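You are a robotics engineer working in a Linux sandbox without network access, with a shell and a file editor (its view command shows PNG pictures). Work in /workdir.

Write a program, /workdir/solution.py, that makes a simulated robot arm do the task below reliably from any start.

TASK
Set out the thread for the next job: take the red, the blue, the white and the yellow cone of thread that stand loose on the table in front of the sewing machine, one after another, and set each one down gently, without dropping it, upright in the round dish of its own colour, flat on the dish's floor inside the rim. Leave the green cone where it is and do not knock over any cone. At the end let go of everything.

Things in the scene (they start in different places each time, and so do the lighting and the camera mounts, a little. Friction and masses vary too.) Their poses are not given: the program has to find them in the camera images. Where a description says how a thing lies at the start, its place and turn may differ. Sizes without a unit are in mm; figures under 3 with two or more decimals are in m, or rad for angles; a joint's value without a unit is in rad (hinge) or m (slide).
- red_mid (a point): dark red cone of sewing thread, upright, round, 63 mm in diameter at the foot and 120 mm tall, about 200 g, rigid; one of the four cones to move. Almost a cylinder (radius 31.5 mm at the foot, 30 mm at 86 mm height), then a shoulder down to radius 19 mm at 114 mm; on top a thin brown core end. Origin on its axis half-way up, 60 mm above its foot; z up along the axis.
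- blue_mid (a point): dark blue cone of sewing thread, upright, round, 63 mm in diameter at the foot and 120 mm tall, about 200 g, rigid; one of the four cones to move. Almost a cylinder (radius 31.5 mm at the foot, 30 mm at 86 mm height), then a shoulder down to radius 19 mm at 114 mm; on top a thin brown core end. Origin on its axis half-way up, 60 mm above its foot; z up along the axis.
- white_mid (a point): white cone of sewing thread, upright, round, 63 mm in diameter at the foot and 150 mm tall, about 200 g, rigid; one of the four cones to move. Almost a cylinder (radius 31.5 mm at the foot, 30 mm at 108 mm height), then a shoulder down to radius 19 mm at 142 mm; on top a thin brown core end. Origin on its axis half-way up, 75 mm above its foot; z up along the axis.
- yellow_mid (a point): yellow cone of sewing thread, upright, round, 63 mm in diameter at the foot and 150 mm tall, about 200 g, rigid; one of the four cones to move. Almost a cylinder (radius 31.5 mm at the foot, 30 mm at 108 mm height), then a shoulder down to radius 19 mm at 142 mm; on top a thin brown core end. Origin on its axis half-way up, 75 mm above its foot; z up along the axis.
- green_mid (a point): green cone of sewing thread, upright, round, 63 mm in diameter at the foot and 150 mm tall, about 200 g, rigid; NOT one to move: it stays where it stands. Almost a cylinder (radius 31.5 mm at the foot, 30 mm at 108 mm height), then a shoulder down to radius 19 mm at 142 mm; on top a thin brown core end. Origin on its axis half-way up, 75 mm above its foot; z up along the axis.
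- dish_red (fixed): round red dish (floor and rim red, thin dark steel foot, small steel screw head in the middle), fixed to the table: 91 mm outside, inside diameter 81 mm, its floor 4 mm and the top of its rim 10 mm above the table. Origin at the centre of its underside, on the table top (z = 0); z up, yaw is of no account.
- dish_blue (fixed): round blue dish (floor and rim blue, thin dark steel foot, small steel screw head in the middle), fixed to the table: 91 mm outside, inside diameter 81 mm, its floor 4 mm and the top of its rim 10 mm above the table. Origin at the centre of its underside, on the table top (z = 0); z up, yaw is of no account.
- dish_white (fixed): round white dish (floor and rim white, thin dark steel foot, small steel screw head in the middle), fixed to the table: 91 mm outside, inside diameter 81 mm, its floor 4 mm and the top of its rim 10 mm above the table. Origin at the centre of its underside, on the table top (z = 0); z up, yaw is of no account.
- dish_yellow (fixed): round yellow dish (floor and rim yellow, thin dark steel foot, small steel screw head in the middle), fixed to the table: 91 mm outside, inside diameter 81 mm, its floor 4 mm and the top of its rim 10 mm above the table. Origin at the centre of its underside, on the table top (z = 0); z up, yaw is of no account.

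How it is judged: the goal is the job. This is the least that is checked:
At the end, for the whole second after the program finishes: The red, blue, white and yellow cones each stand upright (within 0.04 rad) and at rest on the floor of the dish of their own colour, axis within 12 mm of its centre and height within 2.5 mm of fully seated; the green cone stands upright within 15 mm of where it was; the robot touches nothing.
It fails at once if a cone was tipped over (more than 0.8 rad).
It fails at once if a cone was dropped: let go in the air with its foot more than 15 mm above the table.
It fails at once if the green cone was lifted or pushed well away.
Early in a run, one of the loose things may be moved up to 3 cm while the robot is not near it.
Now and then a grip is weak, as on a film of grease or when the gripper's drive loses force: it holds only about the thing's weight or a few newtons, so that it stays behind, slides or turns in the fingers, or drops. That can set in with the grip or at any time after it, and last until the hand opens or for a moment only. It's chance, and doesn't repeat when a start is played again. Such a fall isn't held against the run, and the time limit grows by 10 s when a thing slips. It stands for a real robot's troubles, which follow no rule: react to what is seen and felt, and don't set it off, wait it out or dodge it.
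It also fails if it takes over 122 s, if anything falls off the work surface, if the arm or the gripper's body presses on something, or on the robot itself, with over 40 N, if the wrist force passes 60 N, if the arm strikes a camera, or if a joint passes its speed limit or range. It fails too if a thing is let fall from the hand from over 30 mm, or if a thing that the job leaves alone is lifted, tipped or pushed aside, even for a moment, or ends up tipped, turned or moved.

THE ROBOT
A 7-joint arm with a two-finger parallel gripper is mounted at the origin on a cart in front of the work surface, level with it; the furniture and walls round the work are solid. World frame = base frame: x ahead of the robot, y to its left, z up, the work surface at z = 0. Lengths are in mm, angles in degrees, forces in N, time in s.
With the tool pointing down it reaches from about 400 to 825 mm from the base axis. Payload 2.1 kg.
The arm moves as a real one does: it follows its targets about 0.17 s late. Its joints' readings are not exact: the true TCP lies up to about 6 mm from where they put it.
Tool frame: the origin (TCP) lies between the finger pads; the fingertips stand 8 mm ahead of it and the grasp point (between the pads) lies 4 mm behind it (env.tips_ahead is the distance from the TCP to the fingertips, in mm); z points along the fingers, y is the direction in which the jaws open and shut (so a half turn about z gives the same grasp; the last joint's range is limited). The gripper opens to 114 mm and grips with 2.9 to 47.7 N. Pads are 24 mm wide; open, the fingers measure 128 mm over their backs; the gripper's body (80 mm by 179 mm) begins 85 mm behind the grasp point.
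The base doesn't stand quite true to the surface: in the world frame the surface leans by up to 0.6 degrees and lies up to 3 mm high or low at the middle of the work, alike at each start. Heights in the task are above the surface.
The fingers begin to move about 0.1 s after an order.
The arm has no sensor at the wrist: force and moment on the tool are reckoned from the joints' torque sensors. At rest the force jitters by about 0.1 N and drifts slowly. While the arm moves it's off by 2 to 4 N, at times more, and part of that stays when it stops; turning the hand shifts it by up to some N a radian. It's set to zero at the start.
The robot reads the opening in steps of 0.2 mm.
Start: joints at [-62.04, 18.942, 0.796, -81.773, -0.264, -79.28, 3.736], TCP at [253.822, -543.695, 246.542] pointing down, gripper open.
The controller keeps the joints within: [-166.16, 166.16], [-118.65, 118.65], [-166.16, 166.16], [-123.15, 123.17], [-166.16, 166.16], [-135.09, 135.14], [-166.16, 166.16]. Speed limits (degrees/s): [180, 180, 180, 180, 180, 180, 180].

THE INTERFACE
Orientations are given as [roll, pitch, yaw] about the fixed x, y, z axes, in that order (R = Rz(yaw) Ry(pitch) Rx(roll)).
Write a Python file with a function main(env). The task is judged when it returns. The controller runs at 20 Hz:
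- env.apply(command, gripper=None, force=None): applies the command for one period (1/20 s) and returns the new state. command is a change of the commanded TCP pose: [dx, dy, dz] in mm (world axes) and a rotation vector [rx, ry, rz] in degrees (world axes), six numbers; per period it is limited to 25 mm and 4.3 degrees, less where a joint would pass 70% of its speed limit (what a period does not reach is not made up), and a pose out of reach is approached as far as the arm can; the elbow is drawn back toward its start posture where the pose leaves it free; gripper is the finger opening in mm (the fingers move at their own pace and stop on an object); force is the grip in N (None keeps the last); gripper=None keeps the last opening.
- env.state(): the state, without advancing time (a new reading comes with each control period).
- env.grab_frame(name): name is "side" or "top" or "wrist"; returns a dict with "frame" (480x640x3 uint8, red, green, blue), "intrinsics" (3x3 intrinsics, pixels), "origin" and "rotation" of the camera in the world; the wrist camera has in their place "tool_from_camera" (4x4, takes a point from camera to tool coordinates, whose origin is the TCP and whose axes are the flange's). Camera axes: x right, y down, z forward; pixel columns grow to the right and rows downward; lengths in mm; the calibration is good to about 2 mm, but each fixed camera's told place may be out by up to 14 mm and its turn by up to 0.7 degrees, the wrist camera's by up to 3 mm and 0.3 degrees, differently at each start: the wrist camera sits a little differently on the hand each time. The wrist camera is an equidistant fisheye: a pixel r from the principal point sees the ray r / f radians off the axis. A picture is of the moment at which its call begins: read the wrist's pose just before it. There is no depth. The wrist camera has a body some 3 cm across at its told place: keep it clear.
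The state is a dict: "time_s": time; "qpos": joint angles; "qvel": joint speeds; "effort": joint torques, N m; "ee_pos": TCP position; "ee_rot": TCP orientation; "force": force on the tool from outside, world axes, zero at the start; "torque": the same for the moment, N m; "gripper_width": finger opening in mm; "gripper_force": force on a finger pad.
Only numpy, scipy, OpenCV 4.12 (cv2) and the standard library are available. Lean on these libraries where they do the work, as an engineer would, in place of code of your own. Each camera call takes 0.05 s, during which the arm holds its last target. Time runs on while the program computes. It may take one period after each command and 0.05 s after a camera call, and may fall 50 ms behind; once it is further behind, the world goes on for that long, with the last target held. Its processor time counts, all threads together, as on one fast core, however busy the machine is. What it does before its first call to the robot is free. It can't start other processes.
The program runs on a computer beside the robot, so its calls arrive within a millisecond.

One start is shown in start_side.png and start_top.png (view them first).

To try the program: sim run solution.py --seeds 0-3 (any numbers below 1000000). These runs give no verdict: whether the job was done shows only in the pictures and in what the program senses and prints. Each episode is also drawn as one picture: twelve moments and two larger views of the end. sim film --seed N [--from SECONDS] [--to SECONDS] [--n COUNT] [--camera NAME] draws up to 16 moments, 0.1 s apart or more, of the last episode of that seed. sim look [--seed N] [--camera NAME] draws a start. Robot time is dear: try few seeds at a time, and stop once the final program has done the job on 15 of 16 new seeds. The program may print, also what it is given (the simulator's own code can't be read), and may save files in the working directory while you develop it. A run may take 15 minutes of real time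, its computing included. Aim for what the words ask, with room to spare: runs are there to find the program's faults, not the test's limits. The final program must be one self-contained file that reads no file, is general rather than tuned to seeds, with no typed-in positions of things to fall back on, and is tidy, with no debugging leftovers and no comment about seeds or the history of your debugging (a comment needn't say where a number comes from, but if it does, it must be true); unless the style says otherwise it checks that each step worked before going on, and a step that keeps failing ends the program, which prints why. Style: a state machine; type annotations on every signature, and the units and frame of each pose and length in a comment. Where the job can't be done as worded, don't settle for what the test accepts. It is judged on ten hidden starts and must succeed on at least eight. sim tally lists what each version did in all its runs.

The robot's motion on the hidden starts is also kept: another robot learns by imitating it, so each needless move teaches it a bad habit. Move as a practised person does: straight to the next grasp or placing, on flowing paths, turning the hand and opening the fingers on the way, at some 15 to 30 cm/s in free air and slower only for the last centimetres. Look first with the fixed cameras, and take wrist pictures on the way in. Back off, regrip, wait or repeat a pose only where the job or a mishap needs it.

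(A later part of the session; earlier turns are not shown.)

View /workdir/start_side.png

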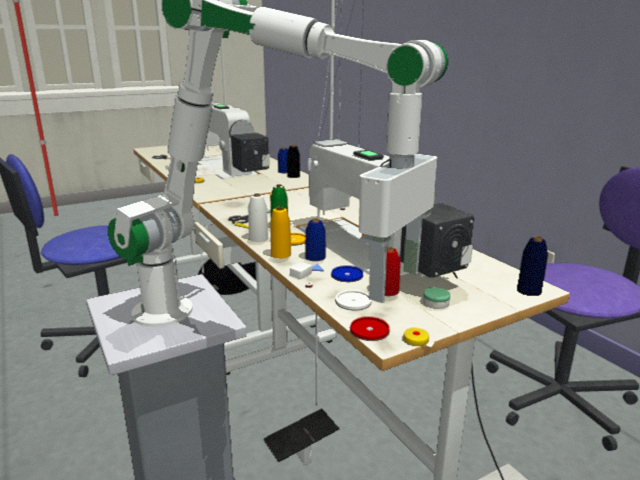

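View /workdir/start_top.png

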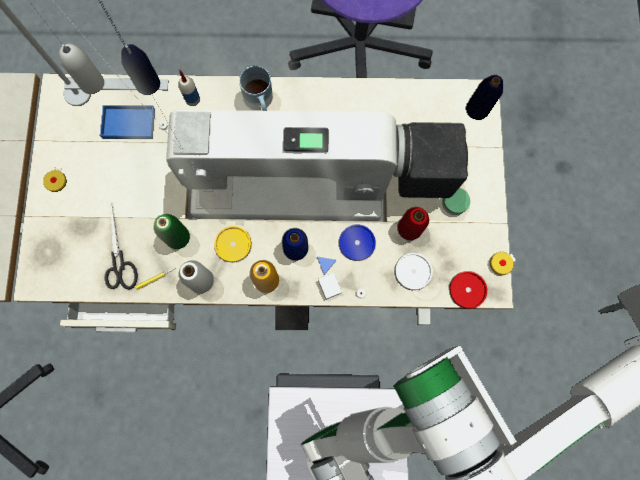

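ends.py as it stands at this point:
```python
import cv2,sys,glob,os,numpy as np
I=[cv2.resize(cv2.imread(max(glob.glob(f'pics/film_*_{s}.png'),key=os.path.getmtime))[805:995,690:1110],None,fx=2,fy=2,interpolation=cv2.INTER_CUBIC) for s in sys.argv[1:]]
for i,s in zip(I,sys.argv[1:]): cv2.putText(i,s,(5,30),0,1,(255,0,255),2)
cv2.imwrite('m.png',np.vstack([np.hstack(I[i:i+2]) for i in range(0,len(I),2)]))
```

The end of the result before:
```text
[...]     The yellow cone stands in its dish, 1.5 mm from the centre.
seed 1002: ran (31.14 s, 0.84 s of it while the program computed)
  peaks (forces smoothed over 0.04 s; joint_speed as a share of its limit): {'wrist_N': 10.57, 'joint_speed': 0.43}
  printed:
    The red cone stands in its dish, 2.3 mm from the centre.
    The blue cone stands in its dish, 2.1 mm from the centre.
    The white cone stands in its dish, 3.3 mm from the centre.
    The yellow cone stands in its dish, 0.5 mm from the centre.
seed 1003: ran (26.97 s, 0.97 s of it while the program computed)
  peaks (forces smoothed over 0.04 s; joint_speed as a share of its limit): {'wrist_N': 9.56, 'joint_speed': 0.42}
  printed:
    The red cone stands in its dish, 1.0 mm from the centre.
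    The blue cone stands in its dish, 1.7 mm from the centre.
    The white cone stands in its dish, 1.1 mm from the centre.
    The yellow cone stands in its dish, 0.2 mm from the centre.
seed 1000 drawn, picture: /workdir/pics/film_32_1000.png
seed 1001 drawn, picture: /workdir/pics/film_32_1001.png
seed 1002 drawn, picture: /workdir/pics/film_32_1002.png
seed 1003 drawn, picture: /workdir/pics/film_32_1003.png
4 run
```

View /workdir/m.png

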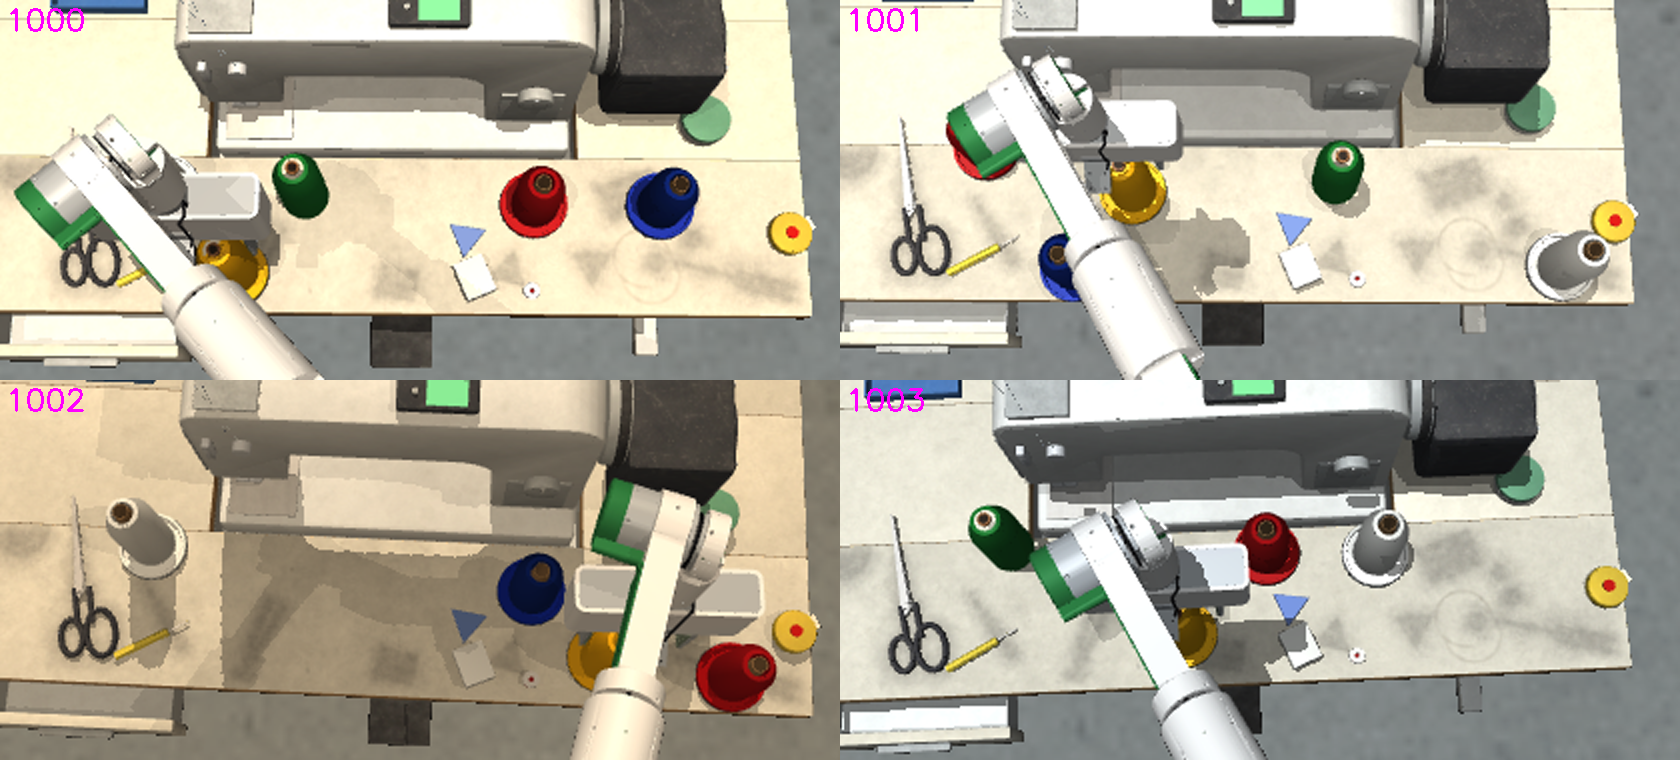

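```bash
cd /workdir; cat > ends.py <<'E'
import cv2,sys,glob,os,numpy as np
I=[]
for s in sys.argv[1:]:
    f=cv2.imread(max(glob.glob(f'pics/film_*_{s}.png'),key=os.path.getmtime));r=lambda a,w:cv2.resize(a,(w,240),interpolation=cv2.INTER_CUBIC)
    i=np.hstack([r(f[805:995,690:1110],530),r(f[740:1010,:600],533),r(f[70:175,95:235],320),r(f[520:625,995:1135],320)]);cv2.putText(i,s,(5,30),0,1,(255,0,255),2);I.append(i)
cv2.imwrite('m.png',np.vstack(I))
E
sim run solution.py --seeds 1004-1007 | grep -v drawn; python3 ends.py $(seq 1000 1007)
```

View /workdir/m.png

```text
seed 1004: ran (30.81 s, 0.56 s of it while the program computed)
  peaks (forces smoothed over 0.04 s; joint_speed as a share of its limit): {'wrist_N': 12.19, 'joint_speed': 0.56}
  printed:
    The red cone stands in its dish, 0.3 mm from the centre.
    The blue cone stands in its dish, 1.7 mm from the centre.
    The white cone stands in its dish, 1.2 mm from the centre.
    The yellow cone stands in its dish, 2.7 mm from the centre.
seed 1005: ran (31.5 s, 0.7 s of it while the program computed)
  peaks (forces smoothed over 0.04 s; joint_speed as a share of its limit): {'wrist_N': 10.2, 'joint_speed': 0.35}
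  printed:
    The red cone stands in its dish, 5.6 mm from the centre.
    The blue cone stands in its dish, 1.5 mm from the centre.
    The white cone stands in its dish, 0.4 mm from the centre.
    The yellow cone stands in its dish, 0.3 mm from the centre.
seed 1006: ran (28.76 s, 0.61 s of it while the program computed)
  peaks (forces smoothed over 0.04 s; joint_speed as a share of its limit): {'wrist_N': 8.81, 'joint_speed': 0.21}
  printed:
    The red cone stands in its dish, 1.5 mm from the centre.
    The blue cone stands in its dish, 2.1 mm from the centre.
    The white cone stands in its dish, 1.6 mm from the centre.
    The yellow cone stands in its dish, 1.1 mm from the centre.
seed 1007: ran (27.95 s, 0.5 s of it while the program computed)
  peaks (forces smoothed over 0.04 s; joint_speed as a share of its limit): {'wrist_N': 9.98, 'joint_speed': 0.23}
  printed:
    The red cone stands in its dish, 1.1 mm from the centre.
    The blue cone stands in its dish, 1.4 mm from the centre.
    The white cone stands in its dish, 0.8 mm from the centre.
    The yellow cone stands in its dish, 0.7 mm from the centre.
4 run
```

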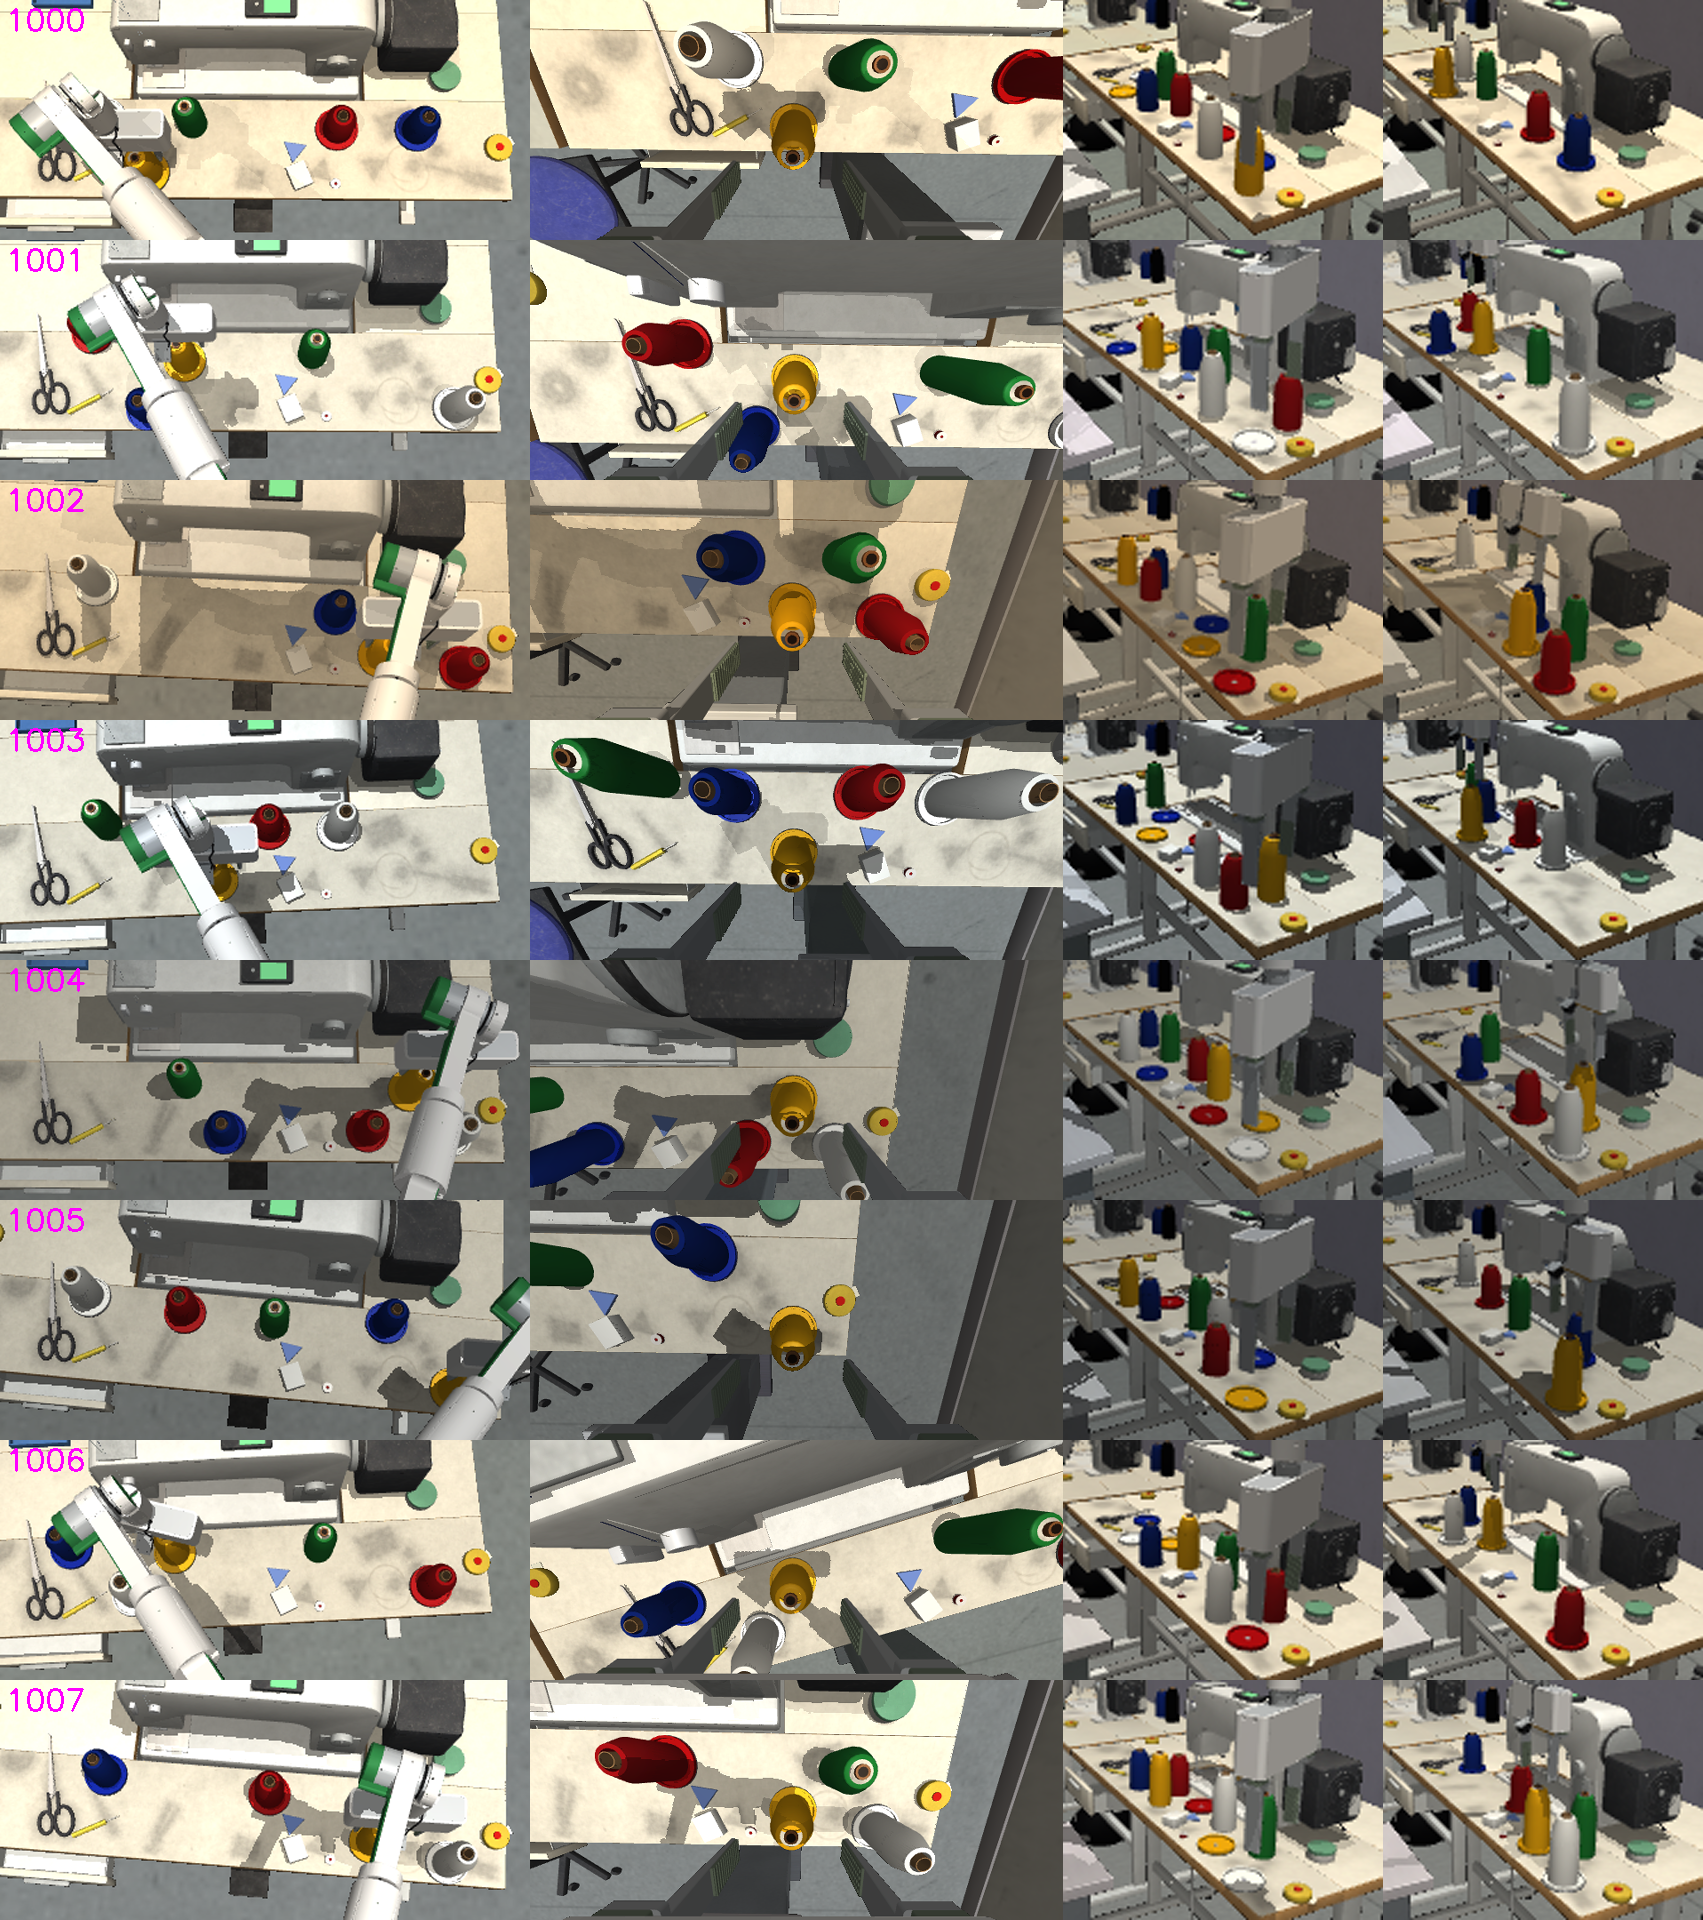

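```bash
cd /workdir; sim run solution.py --seeds 1008-1011 | grep -v drawn; sim run solution.py --seeds 1012-1015 | grep -v drawn; python3 ends.py $(seq 1008 1015)
```

View /workdir/m.png

```text
seed 1008: ran (30.22 s, 0.42 s of it while the program computed)
  peaks (forces smoothed over 0.04 s; joint_speed as a share of its limit): {'wrist_N': 10.92, 'joint_speed': 0.21}
  printed:
    The red cone stands in its dish, 2.1 mm from the centre.
    The blue cone stands in its dish, 0.9 mm from the centre.
    The white cone stands in its dish, 2.0 mm from the centre.
    The yellow cone stands in its dish, 0.7 mm from the centre.
seed 1009: ran (24.27 s, 0.78 s of it while the program computed)
  peaks (forces smoothed over 0.04 s; joint_speed as a share of its limit): {'wrist_N': 10.16, 'joint_speed': 0.23}
  printed:
    The red cone stands in its dish, 1.0 mm from the centre.
    The blue cone stands in its dish, 1.9 mm from the centre.
    The white cone stands in its dish, 0.6 mm from the centre.
    The yellow cone stands in its dish, 2.0 mm from the centre.
seed 1010: ran (25.67 s, 0.62 s of it while the program computed)
  peaks (forces smoothed over 0.04 s; joint_speed as a share of its limit): {'wrist_N': 12.22, 'joint_speed': 0.39}
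  printed:
    The red cone stands in its dish, 3.5 mm from the centre.
    The blue cone stands in its dish, 1.6 mm from the centre.
    The white cone stands in its dish, 1.6 mm from the centre.
    The yellow cone stands in its dish, 0.5 mm from the centre.
seed 1011: ran (31.92 s, 1.07 s of it while the program computed)
  peaks (forces smoothed over 0.04 s; joint_speed as a share of its limit): {'wrist_N': 10.56, 'joint_speed': 0.45}
  printed:
    20.1 s, white cone: it slips in the fingers
    The red cone stands in its dish, 2.3 mm from the centre.
    The blue cone stands in its dish, 0.8 mm from the centre.
    The white cone stands in its dish, 1.8 mm from the centre.
    The yellow cone stands in its dish, 0.8 mm from the centre.
4 run
seed 1012: ran (31.06 s, 0.31 s of it while the program computed)
  peaks (forces smoothed over 0.04 s; joint_speed as a share of its limit): {'wrist_N': 7.71, 'joint_speed': 0.35}
  printed:
    The red cone stands in its dish, 0.4 mm from the centre.
    The blue cone stands in its dish, 0.6 mm from the centre.
    The white cone stands in its dish, 2.5 mm from the centre.
    The yellow cone stands in its dish, 1.2 mm from the centre.
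seed 1013: ran (29.03 s, 0.53 s of it while the program computed)
  peaks (forces smoothed over 0.04 s; joint_speed as a share of its limit): {'wrist_N': 10.29, 'joint_speed': 0.29}
  printed:
    The red cone stands in its dish, 3.4 mm from the centre.
    The blue cone stands in its dish, 1.7 mm from the centre.
    The white cone stands in its dish, 1.5 mm from the centre.
    The yellow cone stands in its dish, 0.5 mm from the centre.
seed 1014: ran (32.99 s, 0.39 s of it while the program computed)
  peaks (forces smoothed over 0.04 s; joint_speed as a share of its limit): {'wrist_N': 11.94, 'joint_speed': 0.26}
  printed:
    19.3 s, white cone: it slips in the fingers
    The red cone stands in its dish, 2.8 mm from the centre.
    The blue cone stands in its dish, 1.4 mm from the centre.
    The white cone stands in its dish, 0.8 mm from the centre.
    The yellow cone stands in its dish, 0.6 mm from the centre.
seed 1015: ran (34.09 s, 0.39 s of it while the program computed)
  peaks (forces smoothed over 0.04 s; joint_speed as a share of its limit): {'wrist_N': 8.71, 'joint_speed': 0.54}
  printed:
    27.3 s, yellow cone: it slips in the fingers
    The red cone stands in its dish, 0.5 mm from the centre.
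    The blue cone stands in its dish, 1.1 mm from the centre.
    The white cone stands in its dish, 1.6 mm from the centre.
    The yellow cone stands in its dish, 3.3 mm from the centre.
4 run
```

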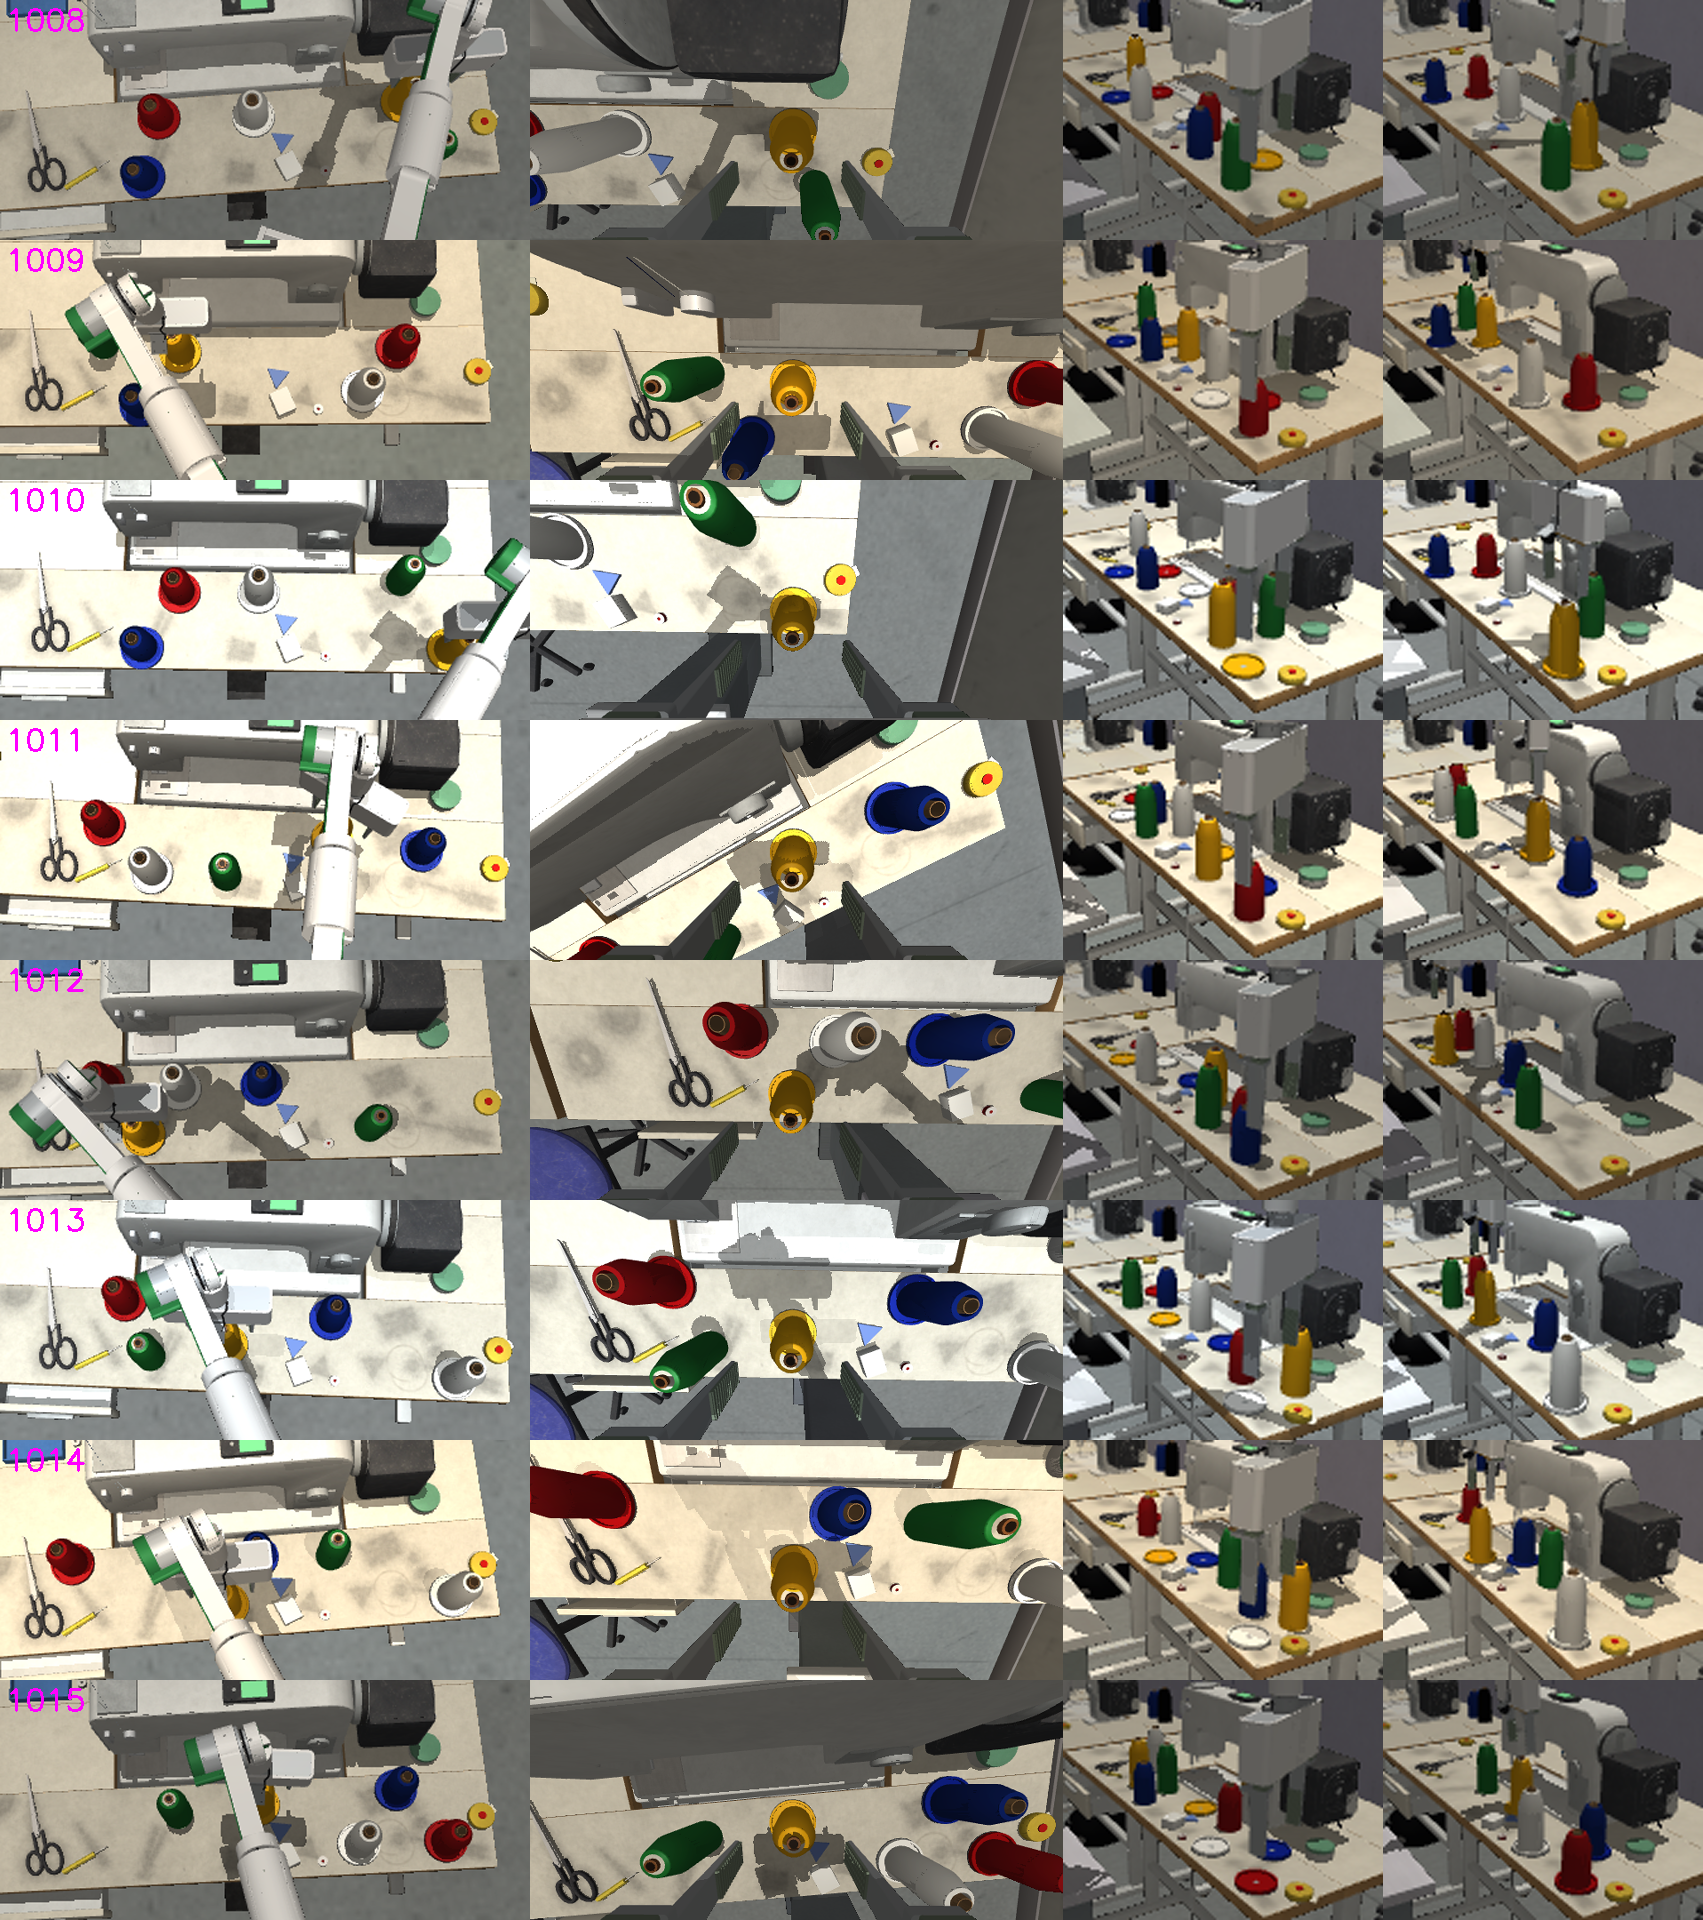

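```bash
cd /workdir; python3 - <<'E'
import ast,re
s=open('solution.py').read();t=ast.parse(s)
print('unannotated',[f.name for f in ast.walk(t) if isinstance(f,ast.FunctionDef) and (f.returns is None or any(a.annotation is None and a.arg!='self' for a in f.args.args))])
print('unused',[n for n in set(re.findall(r'\b[A-Z][A-Z_]{2,}\b|(?<=def )\w+',s)) if len(re.findall(r'\b'+n+r'\b',s))<2])
print(re.findall(r'seed|pickle|open\(|INJECT|debug',s),max(map(len,s.splitlines())))
E
sim tally
```

```text
unannotated []
unused ['INTER_LINEAR', 'main']
[] 100
version 1, dump.py: 4 runs, on seeds 0-3; peak wrist force 0 N, highest fall 0 mm, largest shift of a thing to be left alone 0 mm
version 2, survey.py: 1 runs, on seeds 4; peak wrist force 2 N, highest fall 0 mm, largest shift of a thing to be left alone 0 mm
version 3, dev.py: 1 runs, on seeds 4; peak wrist force 24 N, highest fall 5 mm, largest shift of a thing to be left alone 0 mm
version 4, dev.py: 4 runs, on seeds 0-3; peak wrist force 12 N, highest fall 0 mm, largest shift of a thing to be left alone 0 mm
version 5, dev.py: 5 runs, on seeds 3-7; peak wrist force 12 N, highest fall 0 mm, largest shift of a thing to be left alone 0 mm
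version 6, dev.py: 6 runs, on seeds 100,102,110,117,134,141; peak wrist force 14 N, highest fall 0 mm, largest shift of a thing to be left alone 0 mm
version 7, dev_drop.py: 3 runs, on seeds 0,6-7; peak wrist force 31 N, highest fall 83 mm, largest shift of a thing to be left alone 0 mm
version 8, dev_drop.py: 2 runs, on seeds 0,7; peak wrist force 11 N, highest fall 18 mm, largest shift of a thing to be left alone 0 mm
version 9, dev.py: 2 runs, on seeds 7,125; peak wrist force 10 N, highest fall 0 mm, largest shift of a thing to be left alone 0 mm
version 10, solution.py as it stands: 16 runs, on seeds 1000-1015; peak wrist force 12 N, highest fall 0 mm, largest shift of a thing to be left alone 0 mm
```

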